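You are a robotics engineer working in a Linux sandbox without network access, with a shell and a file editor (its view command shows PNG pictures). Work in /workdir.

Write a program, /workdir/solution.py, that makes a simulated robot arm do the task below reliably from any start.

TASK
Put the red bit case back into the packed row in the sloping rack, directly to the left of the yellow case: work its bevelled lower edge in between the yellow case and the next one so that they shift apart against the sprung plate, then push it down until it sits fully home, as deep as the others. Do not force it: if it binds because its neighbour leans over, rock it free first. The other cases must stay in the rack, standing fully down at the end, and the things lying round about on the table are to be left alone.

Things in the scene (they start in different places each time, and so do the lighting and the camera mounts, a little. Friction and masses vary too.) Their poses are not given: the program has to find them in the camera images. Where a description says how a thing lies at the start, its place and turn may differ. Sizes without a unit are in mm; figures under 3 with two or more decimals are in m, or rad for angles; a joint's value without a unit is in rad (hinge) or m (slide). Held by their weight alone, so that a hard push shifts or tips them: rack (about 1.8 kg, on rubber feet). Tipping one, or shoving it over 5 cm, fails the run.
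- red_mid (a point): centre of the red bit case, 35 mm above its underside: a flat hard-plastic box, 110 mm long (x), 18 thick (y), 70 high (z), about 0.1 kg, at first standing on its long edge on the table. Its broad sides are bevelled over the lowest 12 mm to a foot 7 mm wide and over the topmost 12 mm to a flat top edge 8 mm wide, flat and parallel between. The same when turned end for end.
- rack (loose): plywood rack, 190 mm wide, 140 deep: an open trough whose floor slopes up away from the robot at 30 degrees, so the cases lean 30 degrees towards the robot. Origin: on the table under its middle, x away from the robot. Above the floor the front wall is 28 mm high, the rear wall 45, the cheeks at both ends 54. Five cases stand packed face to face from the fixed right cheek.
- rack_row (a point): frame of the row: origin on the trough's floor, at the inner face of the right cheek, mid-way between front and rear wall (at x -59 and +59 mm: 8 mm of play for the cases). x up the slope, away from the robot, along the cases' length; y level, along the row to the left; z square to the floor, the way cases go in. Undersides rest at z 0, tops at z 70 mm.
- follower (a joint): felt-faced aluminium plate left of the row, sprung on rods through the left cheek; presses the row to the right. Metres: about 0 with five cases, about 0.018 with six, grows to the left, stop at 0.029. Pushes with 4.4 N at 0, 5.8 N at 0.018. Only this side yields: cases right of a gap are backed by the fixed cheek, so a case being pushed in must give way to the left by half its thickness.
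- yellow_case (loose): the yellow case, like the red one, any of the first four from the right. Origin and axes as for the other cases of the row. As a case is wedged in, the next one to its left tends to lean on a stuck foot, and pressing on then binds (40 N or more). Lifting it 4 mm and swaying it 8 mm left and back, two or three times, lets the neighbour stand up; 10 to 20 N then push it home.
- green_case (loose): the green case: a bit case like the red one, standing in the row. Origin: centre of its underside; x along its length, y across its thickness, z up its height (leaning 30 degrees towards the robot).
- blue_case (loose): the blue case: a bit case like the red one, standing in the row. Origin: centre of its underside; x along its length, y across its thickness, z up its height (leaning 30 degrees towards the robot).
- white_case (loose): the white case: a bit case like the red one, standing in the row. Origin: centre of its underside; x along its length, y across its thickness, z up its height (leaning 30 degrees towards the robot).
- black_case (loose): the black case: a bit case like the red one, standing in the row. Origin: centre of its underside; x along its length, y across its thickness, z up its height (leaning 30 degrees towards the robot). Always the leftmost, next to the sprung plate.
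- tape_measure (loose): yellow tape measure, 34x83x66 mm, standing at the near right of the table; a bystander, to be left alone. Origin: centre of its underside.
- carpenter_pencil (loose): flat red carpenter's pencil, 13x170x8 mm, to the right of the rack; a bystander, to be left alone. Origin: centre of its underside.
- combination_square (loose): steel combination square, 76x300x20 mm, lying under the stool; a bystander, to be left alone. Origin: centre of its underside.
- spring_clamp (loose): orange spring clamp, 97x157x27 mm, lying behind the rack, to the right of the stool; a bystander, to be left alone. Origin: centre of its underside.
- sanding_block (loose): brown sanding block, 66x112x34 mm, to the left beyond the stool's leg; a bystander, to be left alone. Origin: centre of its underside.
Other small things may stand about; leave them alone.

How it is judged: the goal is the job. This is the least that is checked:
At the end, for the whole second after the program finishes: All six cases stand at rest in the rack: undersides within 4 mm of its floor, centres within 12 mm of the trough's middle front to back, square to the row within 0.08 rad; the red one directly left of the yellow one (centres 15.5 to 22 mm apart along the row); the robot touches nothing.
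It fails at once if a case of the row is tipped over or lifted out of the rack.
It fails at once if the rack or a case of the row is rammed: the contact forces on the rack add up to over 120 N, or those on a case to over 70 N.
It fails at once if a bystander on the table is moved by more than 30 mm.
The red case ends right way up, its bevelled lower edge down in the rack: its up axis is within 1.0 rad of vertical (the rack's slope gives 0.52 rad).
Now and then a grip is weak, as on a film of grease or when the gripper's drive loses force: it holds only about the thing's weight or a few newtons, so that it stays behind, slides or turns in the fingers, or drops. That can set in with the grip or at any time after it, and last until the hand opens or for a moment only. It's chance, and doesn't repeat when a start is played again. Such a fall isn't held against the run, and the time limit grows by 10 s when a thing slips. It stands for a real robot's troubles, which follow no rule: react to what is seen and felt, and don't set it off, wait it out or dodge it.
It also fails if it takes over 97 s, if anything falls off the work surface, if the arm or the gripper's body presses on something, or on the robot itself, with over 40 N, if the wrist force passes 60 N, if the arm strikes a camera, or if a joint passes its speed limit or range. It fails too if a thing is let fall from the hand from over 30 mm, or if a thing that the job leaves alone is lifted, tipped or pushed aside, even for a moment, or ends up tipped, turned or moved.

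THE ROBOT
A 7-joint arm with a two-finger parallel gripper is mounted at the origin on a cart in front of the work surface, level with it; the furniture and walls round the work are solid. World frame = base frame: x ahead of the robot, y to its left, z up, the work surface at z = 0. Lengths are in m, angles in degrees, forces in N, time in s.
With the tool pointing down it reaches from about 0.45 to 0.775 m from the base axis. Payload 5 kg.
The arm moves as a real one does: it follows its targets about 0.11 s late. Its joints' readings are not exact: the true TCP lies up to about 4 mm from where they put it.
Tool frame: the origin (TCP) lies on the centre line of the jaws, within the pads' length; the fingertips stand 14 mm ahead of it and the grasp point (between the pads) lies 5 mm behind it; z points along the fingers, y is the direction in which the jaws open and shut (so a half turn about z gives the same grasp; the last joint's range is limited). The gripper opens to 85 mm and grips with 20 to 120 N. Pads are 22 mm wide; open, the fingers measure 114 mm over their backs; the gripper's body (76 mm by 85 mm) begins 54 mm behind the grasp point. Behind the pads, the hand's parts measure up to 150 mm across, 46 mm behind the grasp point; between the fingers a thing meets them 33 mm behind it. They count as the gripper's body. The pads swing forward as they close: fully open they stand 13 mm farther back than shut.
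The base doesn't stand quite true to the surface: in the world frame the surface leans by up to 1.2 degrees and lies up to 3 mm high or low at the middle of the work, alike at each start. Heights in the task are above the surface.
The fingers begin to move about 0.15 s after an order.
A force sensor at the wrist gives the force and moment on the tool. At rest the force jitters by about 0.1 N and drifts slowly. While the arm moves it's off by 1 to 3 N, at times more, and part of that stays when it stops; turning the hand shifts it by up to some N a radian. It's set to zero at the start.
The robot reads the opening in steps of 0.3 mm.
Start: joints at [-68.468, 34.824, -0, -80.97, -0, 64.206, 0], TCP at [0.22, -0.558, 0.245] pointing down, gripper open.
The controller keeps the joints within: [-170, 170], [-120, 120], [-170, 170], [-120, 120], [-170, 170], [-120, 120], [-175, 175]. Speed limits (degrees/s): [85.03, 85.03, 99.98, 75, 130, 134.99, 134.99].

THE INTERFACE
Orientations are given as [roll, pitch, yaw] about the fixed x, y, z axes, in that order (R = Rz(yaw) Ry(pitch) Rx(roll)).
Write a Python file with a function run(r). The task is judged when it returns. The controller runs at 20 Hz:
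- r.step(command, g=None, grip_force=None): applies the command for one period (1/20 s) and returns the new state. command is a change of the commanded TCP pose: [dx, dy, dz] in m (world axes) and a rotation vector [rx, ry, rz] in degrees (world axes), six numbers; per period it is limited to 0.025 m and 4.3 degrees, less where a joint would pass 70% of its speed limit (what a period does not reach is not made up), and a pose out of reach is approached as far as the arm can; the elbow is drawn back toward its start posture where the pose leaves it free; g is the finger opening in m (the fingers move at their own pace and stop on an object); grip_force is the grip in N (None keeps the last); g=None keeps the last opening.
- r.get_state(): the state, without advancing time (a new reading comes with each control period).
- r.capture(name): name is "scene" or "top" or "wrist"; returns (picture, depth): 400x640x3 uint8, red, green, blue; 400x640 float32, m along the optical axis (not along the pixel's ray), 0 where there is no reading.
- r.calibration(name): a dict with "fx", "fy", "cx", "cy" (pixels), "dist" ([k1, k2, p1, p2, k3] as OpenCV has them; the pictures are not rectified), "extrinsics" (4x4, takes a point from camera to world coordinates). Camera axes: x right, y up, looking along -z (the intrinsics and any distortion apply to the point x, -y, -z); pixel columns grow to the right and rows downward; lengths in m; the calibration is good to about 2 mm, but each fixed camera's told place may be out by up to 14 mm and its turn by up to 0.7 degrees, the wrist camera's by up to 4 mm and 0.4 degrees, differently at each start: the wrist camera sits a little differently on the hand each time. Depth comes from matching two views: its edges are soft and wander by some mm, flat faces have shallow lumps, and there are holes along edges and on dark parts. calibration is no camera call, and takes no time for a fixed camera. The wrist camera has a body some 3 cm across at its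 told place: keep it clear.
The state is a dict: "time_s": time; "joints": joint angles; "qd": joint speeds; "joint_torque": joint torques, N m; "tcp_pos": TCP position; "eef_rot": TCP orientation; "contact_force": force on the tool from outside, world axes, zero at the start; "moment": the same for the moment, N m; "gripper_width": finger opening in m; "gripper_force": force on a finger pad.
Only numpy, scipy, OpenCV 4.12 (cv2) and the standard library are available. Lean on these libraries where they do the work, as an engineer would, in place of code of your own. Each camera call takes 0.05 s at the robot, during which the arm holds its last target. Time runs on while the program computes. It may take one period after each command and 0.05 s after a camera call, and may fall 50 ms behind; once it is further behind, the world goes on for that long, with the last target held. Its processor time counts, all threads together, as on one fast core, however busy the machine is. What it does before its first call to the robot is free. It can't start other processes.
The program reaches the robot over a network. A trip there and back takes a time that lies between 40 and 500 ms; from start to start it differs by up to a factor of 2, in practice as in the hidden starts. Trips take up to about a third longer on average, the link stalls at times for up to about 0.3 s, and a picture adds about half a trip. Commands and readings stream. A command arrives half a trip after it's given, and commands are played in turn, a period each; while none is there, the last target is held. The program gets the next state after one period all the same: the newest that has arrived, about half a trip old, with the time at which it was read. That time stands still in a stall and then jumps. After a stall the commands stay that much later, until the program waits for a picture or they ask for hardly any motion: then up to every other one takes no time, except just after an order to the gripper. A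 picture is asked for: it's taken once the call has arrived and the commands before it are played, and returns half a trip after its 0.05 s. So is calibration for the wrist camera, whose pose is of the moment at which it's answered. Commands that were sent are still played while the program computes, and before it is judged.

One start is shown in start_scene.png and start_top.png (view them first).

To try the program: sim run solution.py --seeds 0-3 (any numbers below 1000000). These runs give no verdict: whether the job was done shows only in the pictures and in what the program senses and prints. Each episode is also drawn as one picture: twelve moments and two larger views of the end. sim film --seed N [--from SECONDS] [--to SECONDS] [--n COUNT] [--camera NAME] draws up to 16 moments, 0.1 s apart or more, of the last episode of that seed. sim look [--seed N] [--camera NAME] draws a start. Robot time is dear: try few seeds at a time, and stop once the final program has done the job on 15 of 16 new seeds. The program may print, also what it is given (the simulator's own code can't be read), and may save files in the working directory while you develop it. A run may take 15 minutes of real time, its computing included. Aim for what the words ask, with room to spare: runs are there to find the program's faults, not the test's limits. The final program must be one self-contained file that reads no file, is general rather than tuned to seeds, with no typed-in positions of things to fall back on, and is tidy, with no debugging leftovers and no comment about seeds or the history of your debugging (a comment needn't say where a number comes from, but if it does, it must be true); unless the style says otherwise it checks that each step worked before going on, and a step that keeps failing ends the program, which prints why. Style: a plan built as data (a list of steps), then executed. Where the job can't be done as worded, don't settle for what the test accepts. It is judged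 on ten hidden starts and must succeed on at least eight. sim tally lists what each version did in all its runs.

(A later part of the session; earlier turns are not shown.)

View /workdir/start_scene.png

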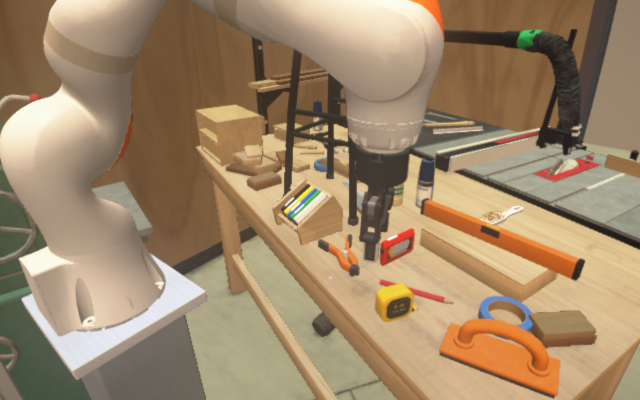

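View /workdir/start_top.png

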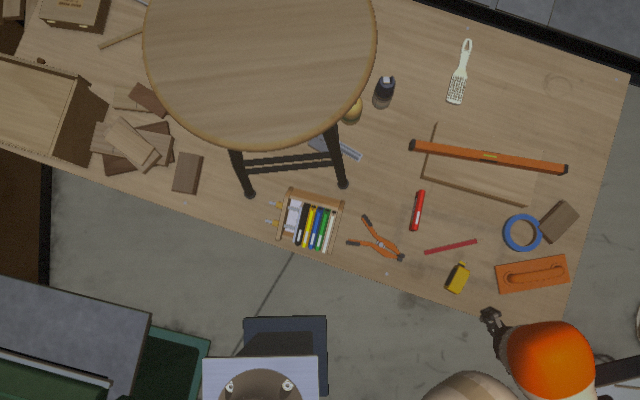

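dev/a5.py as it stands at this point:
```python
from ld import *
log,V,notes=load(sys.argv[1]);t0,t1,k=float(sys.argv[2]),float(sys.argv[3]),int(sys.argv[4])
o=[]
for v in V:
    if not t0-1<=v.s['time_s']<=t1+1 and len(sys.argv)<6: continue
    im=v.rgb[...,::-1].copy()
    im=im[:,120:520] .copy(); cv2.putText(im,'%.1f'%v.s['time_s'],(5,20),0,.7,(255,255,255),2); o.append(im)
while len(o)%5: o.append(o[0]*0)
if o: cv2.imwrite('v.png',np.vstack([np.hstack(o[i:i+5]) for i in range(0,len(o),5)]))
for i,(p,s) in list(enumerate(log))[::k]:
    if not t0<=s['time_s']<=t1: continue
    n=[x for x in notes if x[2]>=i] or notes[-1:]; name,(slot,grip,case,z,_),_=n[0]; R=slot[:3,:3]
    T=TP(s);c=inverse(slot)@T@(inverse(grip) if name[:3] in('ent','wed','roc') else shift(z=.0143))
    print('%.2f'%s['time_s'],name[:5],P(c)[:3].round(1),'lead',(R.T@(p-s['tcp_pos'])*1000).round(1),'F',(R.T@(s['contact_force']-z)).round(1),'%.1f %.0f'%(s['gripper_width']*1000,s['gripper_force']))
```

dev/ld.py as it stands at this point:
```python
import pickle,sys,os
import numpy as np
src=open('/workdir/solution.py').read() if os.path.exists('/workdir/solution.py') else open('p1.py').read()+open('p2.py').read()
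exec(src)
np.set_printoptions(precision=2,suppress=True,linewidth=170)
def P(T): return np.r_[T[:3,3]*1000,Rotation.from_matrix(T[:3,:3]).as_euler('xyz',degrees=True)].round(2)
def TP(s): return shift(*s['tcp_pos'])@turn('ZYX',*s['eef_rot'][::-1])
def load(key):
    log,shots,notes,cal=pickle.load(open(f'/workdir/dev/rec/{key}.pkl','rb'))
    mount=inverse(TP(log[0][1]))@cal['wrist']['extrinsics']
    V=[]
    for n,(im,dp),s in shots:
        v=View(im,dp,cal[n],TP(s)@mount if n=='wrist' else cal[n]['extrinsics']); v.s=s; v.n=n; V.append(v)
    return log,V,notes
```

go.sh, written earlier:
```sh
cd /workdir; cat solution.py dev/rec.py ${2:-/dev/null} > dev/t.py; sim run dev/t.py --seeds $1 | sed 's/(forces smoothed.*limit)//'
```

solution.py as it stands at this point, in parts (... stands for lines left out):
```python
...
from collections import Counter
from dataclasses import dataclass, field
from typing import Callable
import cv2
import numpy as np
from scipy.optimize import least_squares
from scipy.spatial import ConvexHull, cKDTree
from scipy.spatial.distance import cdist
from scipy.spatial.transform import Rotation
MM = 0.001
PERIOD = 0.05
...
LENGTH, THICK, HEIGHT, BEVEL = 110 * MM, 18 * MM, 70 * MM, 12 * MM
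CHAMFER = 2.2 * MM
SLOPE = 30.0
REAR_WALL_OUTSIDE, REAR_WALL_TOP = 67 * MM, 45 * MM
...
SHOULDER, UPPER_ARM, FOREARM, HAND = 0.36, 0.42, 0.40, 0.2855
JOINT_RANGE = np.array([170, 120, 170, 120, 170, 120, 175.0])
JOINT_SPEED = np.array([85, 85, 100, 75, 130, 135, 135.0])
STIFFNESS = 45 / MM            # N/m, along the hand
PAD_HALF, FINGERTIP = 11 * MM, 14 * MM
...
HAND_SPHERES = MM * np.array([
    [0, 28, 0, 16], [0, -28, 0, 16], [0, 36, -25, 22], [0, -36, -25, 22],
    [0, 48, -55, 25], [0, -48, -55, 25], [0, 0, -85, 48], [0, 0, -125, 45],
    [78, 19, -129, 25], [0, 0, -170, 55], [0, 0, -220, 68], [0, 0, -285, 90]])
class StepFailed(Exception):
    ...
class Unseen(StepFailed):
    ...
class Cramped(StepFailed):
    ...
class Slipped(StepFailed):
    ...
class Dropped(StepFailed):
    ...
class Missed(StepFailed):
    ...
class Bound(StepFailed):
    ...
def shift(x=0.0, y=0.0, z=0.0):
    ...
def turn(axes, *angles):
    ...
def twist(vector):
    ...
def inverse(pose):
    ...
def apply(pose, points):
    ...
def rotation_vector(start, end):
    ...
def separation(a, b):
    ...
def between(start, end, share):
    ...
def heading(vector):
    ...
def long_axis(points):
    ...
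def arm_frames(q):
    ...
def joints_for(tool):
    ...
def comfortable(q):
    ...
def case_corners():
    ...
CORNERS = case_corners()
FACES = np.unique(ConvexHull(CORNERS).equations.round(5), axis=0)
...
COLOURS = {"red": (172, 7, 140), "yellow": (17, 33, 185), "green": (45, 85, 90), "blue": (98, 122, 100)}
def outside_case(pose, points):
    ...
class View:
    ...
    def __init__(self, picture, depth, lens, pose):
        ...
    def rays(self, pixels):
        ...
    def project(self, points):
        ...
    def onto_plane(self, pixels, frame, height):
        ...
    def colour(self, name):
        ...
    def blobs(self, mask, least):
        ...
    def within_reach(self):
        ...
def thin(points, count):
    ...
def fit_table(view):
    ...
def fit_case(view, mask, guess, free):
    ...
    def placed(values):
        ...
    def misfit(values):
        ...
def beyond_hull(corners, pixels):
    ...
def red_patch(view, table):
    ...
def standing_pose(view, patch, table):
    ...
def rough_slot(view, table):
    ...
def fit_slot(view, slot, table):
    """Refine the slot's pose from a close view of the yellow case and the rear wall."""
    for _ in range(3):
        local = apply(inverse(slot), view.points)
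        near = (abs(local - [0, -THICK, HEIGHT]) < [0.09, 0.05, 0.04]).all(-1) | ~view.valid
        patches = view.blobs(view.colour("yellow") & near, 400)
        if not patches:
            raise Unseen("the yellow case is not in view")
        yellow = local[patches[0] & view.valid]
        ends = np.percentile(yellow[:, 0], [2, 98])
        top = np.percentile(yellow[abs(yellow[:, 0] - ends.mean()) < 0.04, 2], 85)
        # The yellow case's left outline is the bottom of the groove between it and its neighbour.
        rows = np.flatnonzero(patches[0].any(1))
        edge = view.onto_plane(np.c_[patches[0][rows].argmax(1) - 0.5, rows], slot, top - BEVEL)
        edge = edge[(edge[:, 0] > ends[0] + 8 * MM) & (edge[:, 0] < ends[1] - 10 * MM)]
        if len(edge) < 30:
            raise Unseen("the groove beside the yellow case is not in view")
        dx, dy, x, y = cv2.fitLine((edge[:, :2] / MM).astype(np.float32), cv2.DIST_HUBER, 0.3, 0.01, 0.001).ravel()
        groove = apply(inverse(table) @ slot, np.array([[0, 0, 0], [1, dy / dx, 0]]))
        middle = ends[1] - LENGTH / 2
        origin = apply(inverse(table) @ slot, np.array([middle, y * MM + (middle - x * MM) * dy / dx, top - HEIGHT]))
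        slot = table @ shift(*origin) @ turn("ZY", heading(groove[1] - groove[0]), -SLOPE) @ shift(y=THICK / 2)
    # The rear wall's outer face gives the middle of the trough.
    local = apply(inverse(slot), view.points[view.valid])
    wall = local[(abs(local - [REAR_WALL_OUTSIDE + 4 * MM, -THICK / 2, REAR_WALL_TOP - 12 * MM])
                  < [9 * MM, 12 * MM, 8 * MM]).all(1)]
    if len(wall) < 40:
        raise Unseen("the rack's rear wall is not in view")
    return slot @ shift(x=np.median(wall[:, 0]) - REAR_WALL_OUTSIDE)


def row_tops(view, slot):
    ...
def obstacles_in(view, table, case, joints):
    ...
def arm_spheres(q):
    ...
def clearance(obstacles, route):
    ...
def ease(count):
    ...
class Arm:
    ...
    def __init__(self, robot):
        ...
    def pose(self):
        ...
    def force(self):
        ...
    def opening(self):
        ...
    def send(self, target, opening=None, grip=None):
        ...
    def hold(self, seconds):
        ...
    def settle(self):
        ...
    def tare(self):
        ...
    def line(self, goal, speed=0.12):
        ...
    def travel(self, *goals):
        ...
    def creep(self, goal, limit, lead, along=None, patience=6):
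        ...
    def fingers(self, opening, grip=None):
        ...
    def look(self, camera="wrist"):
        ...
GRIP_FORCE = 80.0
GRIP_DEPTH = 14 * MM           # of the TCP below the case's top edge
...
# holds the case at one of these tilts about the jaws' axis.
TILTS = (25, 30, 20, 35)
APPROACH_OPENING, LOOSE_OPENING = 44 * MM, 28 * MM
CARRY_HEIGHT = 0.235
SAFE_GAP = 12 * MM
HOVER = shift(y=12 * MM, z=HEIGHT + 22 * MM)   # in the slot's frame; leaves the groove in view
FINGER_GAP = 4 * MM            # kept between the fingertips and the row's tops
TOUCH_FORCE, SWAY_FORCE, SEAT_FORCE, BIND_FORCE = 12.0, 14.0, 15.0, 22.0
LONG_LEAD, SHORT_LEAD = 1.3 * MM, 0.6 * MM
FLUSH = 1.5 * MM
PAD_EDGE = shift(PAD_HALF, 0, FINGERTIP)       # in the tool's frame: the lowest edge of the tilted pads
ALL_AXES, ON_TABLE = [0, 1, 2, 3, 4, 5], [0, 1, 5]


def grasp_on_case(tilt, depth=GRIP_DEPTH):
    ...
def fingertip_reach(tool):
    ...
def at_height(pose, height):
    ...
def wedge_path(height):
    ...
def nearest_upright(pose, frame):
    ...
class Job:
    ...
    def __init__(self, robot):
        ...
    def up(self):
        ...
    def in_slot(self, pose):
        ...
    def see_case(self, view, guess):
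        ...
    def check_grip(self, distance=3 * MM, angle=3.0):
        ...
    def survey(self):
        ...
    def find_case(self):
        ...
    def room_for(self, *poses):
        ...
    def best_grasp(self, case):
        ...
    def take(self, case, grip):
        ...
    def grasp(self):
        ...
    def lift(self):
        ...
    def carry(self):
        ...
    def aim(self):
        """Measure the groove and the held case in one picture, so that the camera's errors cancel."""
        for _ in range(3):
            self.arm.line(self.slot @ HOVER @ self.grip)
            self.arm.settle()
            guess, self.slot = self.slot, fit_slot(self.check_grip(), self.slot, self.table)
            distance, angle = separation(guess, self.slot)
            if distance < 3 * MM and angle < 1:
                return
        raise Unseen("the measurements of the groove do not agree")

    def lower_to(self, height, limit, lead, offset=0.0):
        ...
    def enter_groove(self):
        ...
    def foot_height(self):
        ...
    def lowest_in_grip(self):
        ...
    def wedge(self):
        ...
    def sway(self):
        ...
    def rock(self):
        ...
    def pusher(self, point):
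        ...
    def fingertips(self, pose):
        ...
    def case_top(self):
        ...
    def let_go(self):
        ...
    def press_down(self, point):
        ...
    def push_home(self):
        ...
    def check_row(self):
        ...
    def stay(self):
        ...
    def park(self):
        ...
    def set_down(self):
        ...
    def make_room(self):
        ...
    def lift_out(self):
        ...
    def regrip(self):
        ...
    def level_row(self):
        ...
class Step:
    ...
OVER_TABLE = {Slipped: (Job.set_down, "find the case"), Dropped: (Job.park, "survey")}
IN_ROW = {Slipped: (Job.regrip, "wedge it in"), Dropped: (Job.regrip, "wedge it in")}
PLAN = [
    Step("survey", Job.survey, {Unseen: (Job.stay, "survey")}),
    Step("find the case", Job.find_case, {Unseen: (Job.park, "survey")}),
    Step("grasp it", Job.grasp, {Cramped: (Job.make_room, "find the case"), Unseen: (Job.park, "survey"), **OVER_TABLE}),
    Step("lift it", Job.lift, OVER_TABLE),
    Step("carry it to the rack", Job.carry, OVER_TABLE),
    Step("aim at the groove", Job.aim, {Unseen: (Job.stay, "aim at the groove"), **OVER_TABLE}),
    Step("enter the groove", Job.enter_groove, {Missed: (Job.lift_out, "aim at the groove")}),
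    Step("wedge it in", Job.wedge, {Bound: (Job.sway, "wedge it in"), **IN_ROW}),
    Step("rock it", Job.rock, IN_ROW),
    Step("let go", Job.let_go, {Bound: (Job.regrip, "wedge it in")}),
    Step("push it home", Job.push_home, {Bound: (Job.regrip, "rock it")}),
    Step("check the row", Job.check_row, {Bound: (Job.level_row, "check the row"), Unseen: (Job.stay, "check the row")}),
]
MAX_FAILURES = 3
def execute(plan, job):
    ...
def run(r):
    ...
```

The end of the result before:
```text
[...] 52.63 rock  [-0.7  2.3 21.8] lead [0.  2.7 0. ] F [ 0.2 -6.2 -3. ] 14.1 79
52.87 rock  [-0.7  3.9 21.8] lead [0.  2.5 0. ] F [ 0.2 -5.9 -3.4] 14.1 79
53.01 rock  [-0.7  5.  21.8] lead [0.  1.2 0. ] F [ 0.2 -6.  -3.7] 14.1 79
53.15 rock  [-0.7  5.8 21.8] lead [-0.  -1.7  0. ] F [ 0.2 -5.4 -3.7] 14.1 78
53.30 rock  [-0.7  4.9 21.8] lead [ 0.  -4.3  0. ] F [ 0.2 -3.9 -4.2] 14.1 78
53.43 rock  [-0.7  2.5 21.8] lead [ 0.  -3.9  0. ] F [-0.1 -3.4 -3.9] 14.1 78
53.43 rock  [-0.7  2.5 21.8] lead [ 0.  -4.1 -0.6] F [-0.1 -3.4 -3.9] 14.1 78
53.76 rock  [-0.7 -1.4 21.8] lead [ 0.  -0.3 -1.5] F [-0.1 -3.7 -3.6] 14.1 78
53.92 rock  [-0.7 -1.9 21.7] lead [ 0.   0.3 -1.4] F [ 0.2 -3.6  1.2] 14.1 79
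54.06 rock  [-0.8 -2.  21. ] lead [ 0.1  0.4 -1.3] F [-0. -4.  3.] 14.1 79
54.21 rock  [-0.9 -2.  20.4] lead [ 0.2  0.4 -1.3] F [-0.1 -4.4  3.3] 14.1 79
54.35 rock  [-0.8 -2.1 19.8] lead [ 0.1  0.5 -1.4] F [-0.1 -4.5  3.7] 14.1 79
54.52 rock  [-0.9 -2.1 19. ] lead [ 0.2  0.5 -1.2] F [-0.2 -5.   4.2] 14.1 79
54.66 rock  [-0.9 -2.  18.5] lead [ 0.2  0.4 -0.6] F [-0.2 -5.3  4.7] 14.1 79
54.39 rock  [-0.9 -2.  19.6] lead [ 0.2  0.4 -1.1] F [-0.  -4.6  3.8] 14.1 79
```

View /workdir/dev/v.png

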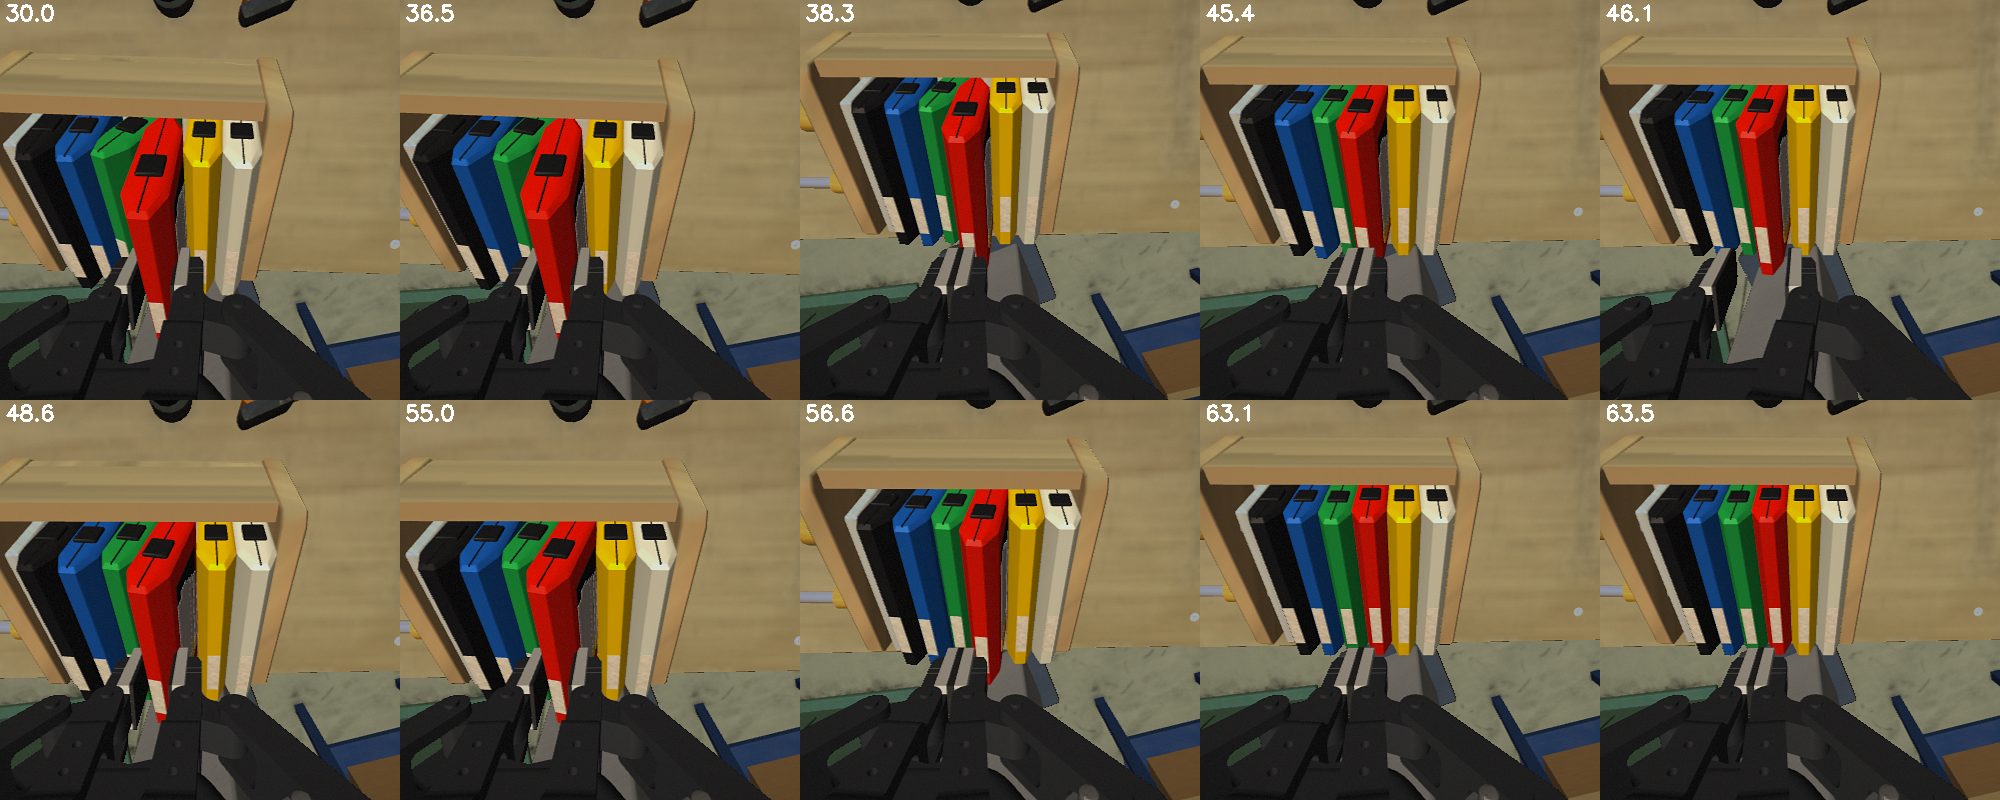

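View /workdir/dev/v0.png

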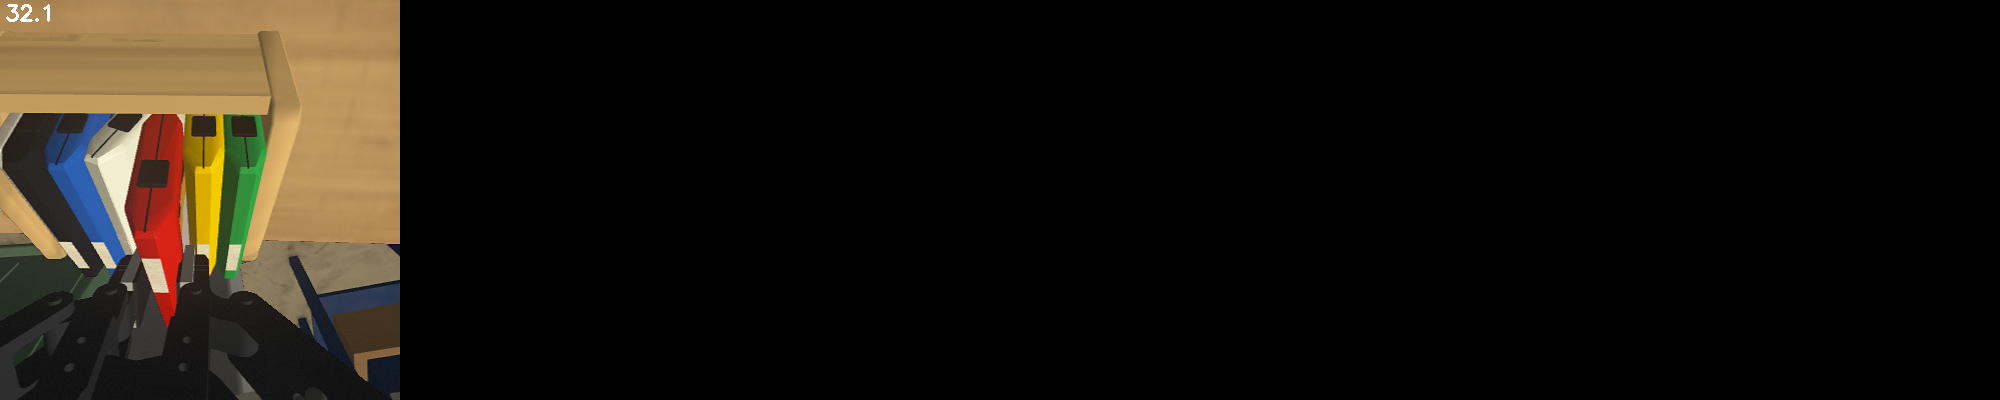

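```bash
cd /workdir; python3 - <<'E'
s=open('solution.py').read()
def rep(a,b):
    global s
    assert s.count(a)==1,(a,s.count(a)); s=s.replace(a,b)
rep('''        for _ in range(3):
            self.arm.creep(shift(*(8 * MM * self.slot[:3, 1])) @ high, SWAY_FORCE, 3 * MM, patience=2)
            self.arm.hold(0.1)
''','''        left = self.slot[:3, 1]
        for _ in range(2):
            if self.arm.creep(shift(*(7 * MM * left)) @ high, SWAY_FORCE, 3 * MM, patience=0):
                self.arm.creep(shift(*(12 * MM * left)) @ high, SWAY_FORCE, 1.8 * MM, patience=0)
            self.arm.hold(0.1)
''')
rep("12.0, 14.0, 15.0, 22.0","12.0, 10.0, 15.0, 22.0")
open('solution.py','w').write(s)
E
bash dev/go.sh 25 | grep -v -e find -e lift -e carry; cd dev;  python3 a5.py 493025 30 36 3; cat > a8.py <<'E'
from ld import *
log,V,notes=load('588142');o=[]
g=[n for n in notes if n[0].startswith('aim')][0][1][1]
for v in V[5:]:
    if v.s['time_s']>39: break
    guess=TP(v.s)@inverse(g);red=v.colour('red')
    close=np.zeros(red.shape,np.uint8);close[red&v.valid]=outside_case(guess,v.points[red&v.valid])<.03
    m=v.blobs(red&(cv2.dilate(close,np.ones((9,9),np.uint8))>0),200)[0]
    h,q=fit_case(v,m,guess,ALL_AXES);print(v.s['time_s'],P(inverse(guess)@h),q)
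    im=v.rgb[...,::-1].copy();im[m]=(255,0,255);o.append(cv2.resize(im[100:350,230:330],None,fx=3,fy=3,interpolation=0))
cv2.imwrite('v.png',np.hstack(o))
E
python3 a8.py
```

View /workdir/dev/v.png

```text
seed 25: ran (68.44 s, 0.46 s of it while the program computed)
  peaks : {'wrist_N': 23.69, 'joint_speed': 0.41}
  printed:
      8.8 grasp  tilt 25 q [-60.  47.  12. -99.  26.  39.  62.]
      17.9 aim at [ 501.33 -206.54   47.96   -0.73  -31.15  -21.88]
      21.3 enter  [-0.2 11.9 91.9 -0.   0.   0. ] Fz 7 Fy -5..1
      30.2 wedge  [-0.1  1.  33.7 -0.   0.1 -0.2] Fz 22 Fy -13..-5
      37.4 rock i [-0.2  1.8 33.5  0.3  0.2 -0.2] Fz 19 Fy -13..-5
      39.4 let go [-0.2  0.9 33.6 -0.8  0.4 -0.1] Fz 7 Fy -7..0
      47.7 push i [-0.5  0.7 13.2 -2.2 -0.1 -0.1] Fz 24 Fy -1..1
    47.7 s, push it home: the case binds 13 mm short of home
      58.1 rock i [-1.6  1.8 12.6 -4.5  0.3 -0.3] Fz 14 Fy -11..-3
      59.8 let go [-1.9  2.2 11.5 -1.1  0.5 -0.3] Fz 14 Fy -4..0
      66.6 push i [-1.5  2.7 -0.2  0.5 -0.1 -0.4] Fz 22 Fy -3..1
      67.0 check  [[-33.4, -15.7, 1.8, 19.3, 37.2, 54.7], [70.2, 70.2, 70.1, 70.2, 70.2, 70.2]] tip 3.8
    The red case is home, left of the yellow one.
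    rec 493025
seed 25 drawn, picture: /workdir/pics/film_22_25.png
1 run
30.25 wedge [-0.2  1.  33.7] lead [ 0.2  0.8 -0.1] F [  0.5 -12.8  18.6] 16.1 81
30.38 rock  [-0.4  1.4 33.8] lead [0.2 0.8 1.3] F [  0.3 -12.7  17.1] 16.1 81
30.55 rock  [-0.2  1.7 34.4] lead [0.1 0.5 2.6] F [-0.6 -7.  -0.5] 16.1 79
30.69 rock  [-0.1  1.8 36.1] lead [0.  1.1 1.3] F [-0.1 -5.  -0.4] 16.1 79
30.85 rock  [-0.1  2.  37.3] lead [-0.   3.1  0.1] F [-0.2 -6.2 -0.6] 16.1 79
30.99 rock  [-0.1  3.4 37.4] lead [-0.   2.3  0. ] F [ 0.1 -7.5 -0.6] 16.1 79
31.15 rock  [-0.1  4.6 37.4] lead [-0.   2.5  0. ] F [-0.1 -7.6 -0.9] 16.1 79
31.19 rock  [-0.1  4.9 37.4] lead [0.  2.9 0. ] F [-0.1 -7.1 -0.7] 16.1 79
31.43 rock  [-0.1  6.6 37.4] lead [-0.   2.6  0. ] F [ 0.1 -7.7 -0.7] 16.1 79
31.59 rock  [-0.1  7.9 37.4] lead [-0.   1.3  0. ] F [ 0.1 -7.7 -0.6] 16.1 79
31.75 rock  [-0.1  8.7 37.4] lead [-0.   1.8  0. ] F [ 0.1 -7.4 -0.9] 16.1 79
31.89 rock  [-0.1  9.2 37.4] lead [-0.   1.3  0. ] F [ 0.1 -7.6 -0.9] 16.1 79
32.05 rock  [-0.1  9.9 37.4] lead [-0.   1.4  0. ] F [ 0.  -7.6 -1. ] 16.1 79
32.20 rock  [-0.1 10.4 37.4] lead [-0.   1.3  0. ] F [ 0.2 -7.7 -1. ] 16.1 79
32.35 rock  [-0.1 11.1 37.4] lead [0.  1.4 0. ] F [ 0.3 -7.6 -1.1] 16.1 79
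32.49 rock  [-0.  11.6 37.4] lead [-0.1  1.3  0. ] F [ 0.4 -7.7 -0.6] 16.1 79
32.64 rock  [-0.1 12.  37.4] lead [-0.   1.3  0. ] F [  0.2 -10.8  -0. ] 16.1 80
32.80 rock  [-0.1 12.5 37.4] lead [-0.  -0.5  0. ] F [  0.5 -10.9   0.1] 16.1 80
32.95 rock  [-0.2 12.3 37.4] lead [ 0.  -3.8  0. ] F [ 0.2 -8.3 -0.5] 16.1 79
33.09 rock  [-0.1 10.7 37.4] lead [ 0.  -6.1 -0. ] F [ 0.7 -4.9  2.7] 16.1 79
33.25 rock  [-0.3  6.7 37.5] lead [ 0.1 -4.2 -0.1] F [-0.5 -5.3  4.9] 16.1 79
33.38 rock  [-0.3  3.6 37.5] lead [ 0.1  0.  -0.1] F [-0.  -6.   5.3] 16.1 79
33.55 rock  [-0.2  2.2 37.5] lead [ 0.1  2.8 -0.1] F [-0.2 -7.1  4.5] 16.1 79
33.69 rock  [-0.2  3.8 37.5] lead [ 0.   1.9 -0.1] F [ 0.2 -6.7  5.6] 16.1 79
33.81 rock  [-0.2  4.5 37.5] lead [ 0.1  2.6 -0.1] F [ 0.4 -6.2  5.5] 16.1 79
33.99 rock  [-0.2  6.2 37.5] lead [ 0.   2.3 -0.1] F [ 0.4 -5.8  4.7] 16.1 79
34.14 rock  [-0.2  7.2 37.5] lead [ 0.1  2.1 -0.1] F [-0.1 -6.3  3.8] 16.1 79
34.29 rock  [-0.2  8.7 37.5] lead [ 0.1  1.4 -0. ] F [ 0.2 -6.   1.7] 16.1 79
34.44 rock  [-0.2  9.1 37.5] lead [ 0.   1.4 -0. ] F [-0.3 -6.4  1. ] 16.1 79
34.59 rock  [-0.2 10.  37.4] lead [0.1 1.8 0. ] F [-0.2 -6.2 -0.1] 16.1 79
34.74 rock  [-0.2 10.6 37.4] lead [0.  1.5 0. ] F [-0.  -6.4 -0.2] 16.1 79
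34.89 rock  [-0.1 11.3 37.4] lead [0.  1.7 0. ] F [ 0.1 -6.5 -0.6] 16.1 79
35.04 rock  [-0.2 12.2 37.4] lead [0.1 1.2 0. ] F [-0.  -7.3 -0.6] 16.1 79
35.20 rock  [-0.2 12.5 37.4] lead [0.  1.3 0. ] F [  0.1 -10.8   0.4] 16.1 79
35.35 rock  [-0.2 13.  37.4] lead [ 0.   0.6 -0. ] F [  0.1 -11.1   0.5] 16.1 80
35.50 rock  [-0.1 13.  37.4] lead [-0.  -1.4  0. ] F [  0.2 -10.8   0.5] 16.1 80
35.64 rock  [-0.1 12.4 37.4] lead [ 0.  -4.4 -0. ] F [-0.1 -5.9 -0.3] 16.1 79
35.79 rock  [-0.2  9.7 37.5] lead [ 0.  -5.3 -0.1] F [ 0.3 -4.6  4.5] 16.1 79
35.95 rock  [-0.2  5.8 37.5] lead [ 0.1 -3.3 -0.1] F [ 0.3 -5.6  5.7] 16.1 79
18.075 [ 0.06  0.01 -0.02 -0.02  0.08  0.02] 0.9593613933236574
19.125 [ 0.03  0.02 -0.01  0.   -0.    0.  ] 0.960618846694796
25.55 [-0.11 -0.59  0.09 -0.56  0.1  -0.1 ] 0.9581005586592178
28.4167 [ 0.05 -0.52  0.08 -0.51 -0.05 -0.16] 0.958041958041958
32.0583 [ 0.43  1.54  0.14 -0.25 -0.35 -2.63] 0.9299719887955182
38.3167 [ 0.12 -0.3  -0.06 -0.37 -0.17 -0.35] 0.9355742296918768
```

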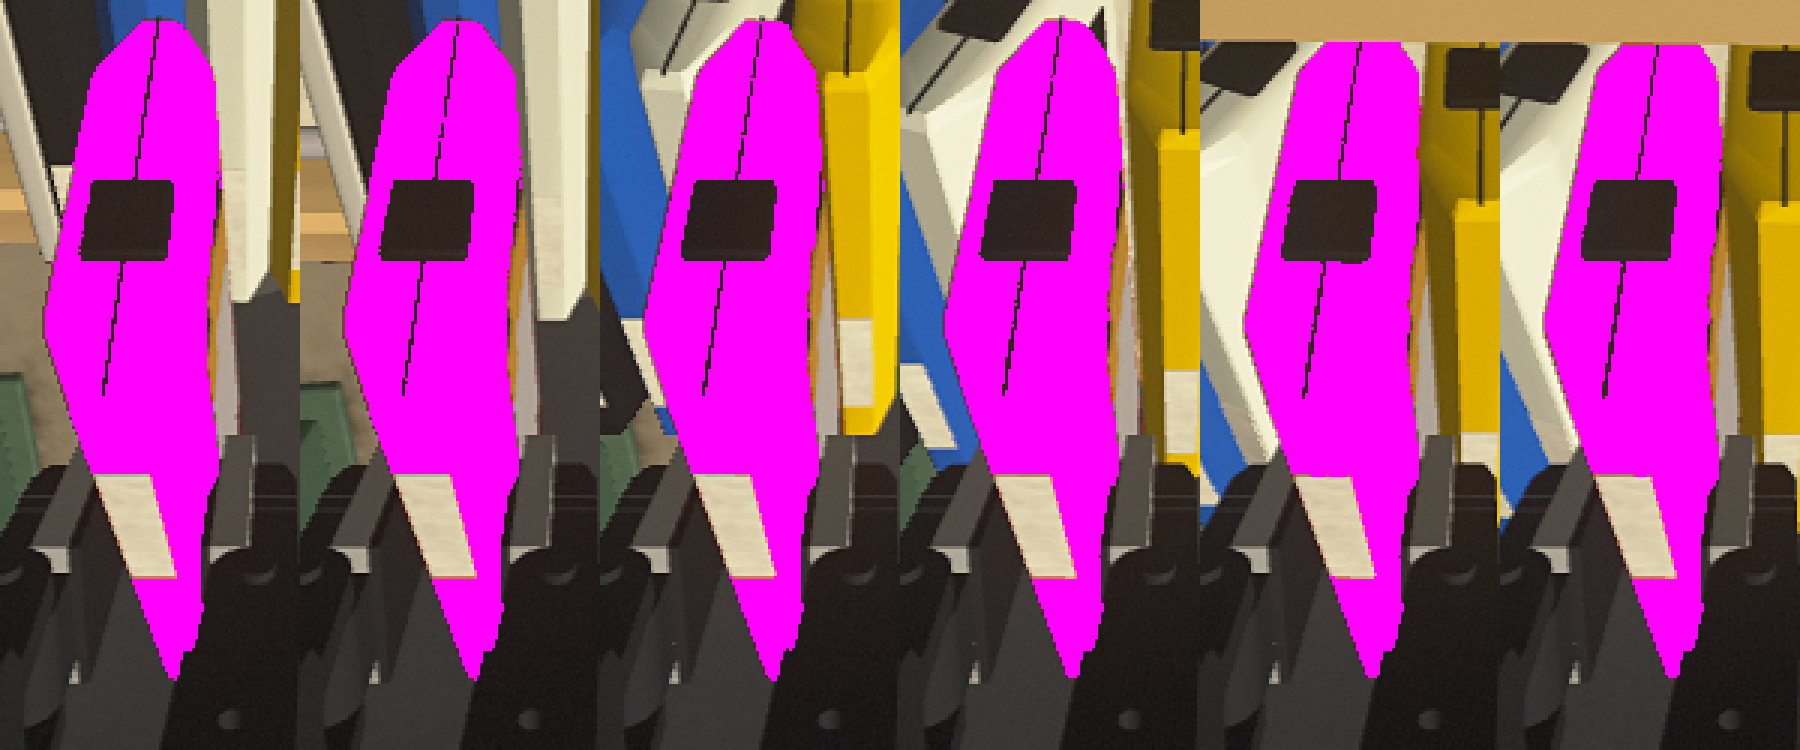

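```bash
cd /workdir; cat > dev/x1.py <<'E'
def lean(job):
    job.arm.hold(.25); v=job.arm.look()
    L=apply(inverse(job.slot),v.points); m=v.colour('green')&v.valid&(L[...,2]>40*MM)
    m=cv2.erode(m.astype(np.uint8),np.ones((3,3),np.uint8))>0
    X=thin(v.points[m],400)
    f=lambda p:job.slot@shift(p[0],p[1],p[2])@turn('X',p[3])
    p=least_squares(lambda p:outside_case(f(p),X)/MM,[-.004,.012,0,-8],x_scale=[MM,MM,MM,1],loss='soft_l1',f_scale=.4).x
    return '(y%.1f %.1fdeg Fz%.0f)'%(p[1]*1000,p[3],job.arm.force@job.up)
def exper(job):
    a=job.arm
    def go(y,z,v=.03): a.line(shift(*(job.slot[:3,:3]@[0,y*MM,z*MM]))@low,v)
    for name,cyc in VAR:
        low=a.target; out=[lean(job)]
        for k in range(3):
            for y,z in cyc: go(y,z)
            out.append(lean(job))
        print(name,*out)
        if name!=VAR[-1][0]:
            h=job.foot_height()
            for z in (46*MM,66*MM): a.line(job.slot@wedge_path(z)@job.grip,.04)
            job.lower_to(46*MM,26,3*MM); job.lower_to(h,26,3*MM)
PLAN=PLAN[:8]+[Step('x',exper)]
VAR=[('box',[(0,4),(8,4),(0,4),(0,0)]),('diag',[(8,4),(0,0)]),('lowsway',[(0,1.5),(8,1.5),(0,1.5),(0,0)]),('left-pump',[(7,3),(7,0),(7,3),(0,3),(0,0)]),('deep',[(7,3),(7,-3),(7,0),(0,0)])]
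E
bash dev/go.sh 25 dev/x1.py | grep -v -e find -e lift -e carry
```

```text
seed 25: ran (84.28 s, 0.68 s of it while the program computed)
  peaks : {'wrist_N': 30.25, 'joint_speed': 0.41}
  printed:
      8.8 grasp  tilt 25 q [-60.  47.  12. -99.  26.  39.  62.]
      17.9 aim at [ 501.41 -206.62   47.81   -0.73  -31.15  -21.9 ]
      21.3 enter  [-0.2 12.  92.2 -0.   0.1 -0. ] Fz 9 Fy -6..1
      30.6 wedge  [-0.2  1.1 33.7  0.1  0.1 -0.3] Fz 21 Fy -13..-6
    box (y1.3 -22.1deg Fz18) (y8.1 -14.4deg Fz7) (y6.9 -15.7deg Fz7) (y6.1 -16.5deg Fz7)
    diag (y-1.5 -24.5deg Fz18) (y6.6 -16.5deg Fz4) (y5.3 -17.5deg Fz4) (y5.1 -17.4deg Fz6)
    lowsway (y-0.8 -24.0deg Fz18) (y7.3 -14.9deg Fz6) (y8.6 -13.6deg Fz6) (y7.3 -14.9deg Fz6)
    left-pump (y-0.8 -24.1deg Fz19) (y6.5 -15.9deg Fz6) (y5.6 -16.8deg Fz6) (y7.1 -15.3deg Fz6)
    deep (y-1.7 -24.9deg Fz18) (y9.3 -12.9deg Fz4) (y8.1 -14.0deg Fz3) (y8.0 -14.1deg Fz3)
    The red case is home, left of the yellow one.
    rec 493025
seed 25 drawn, picture: /workdir/pics/film_23_25.png
1 run
```

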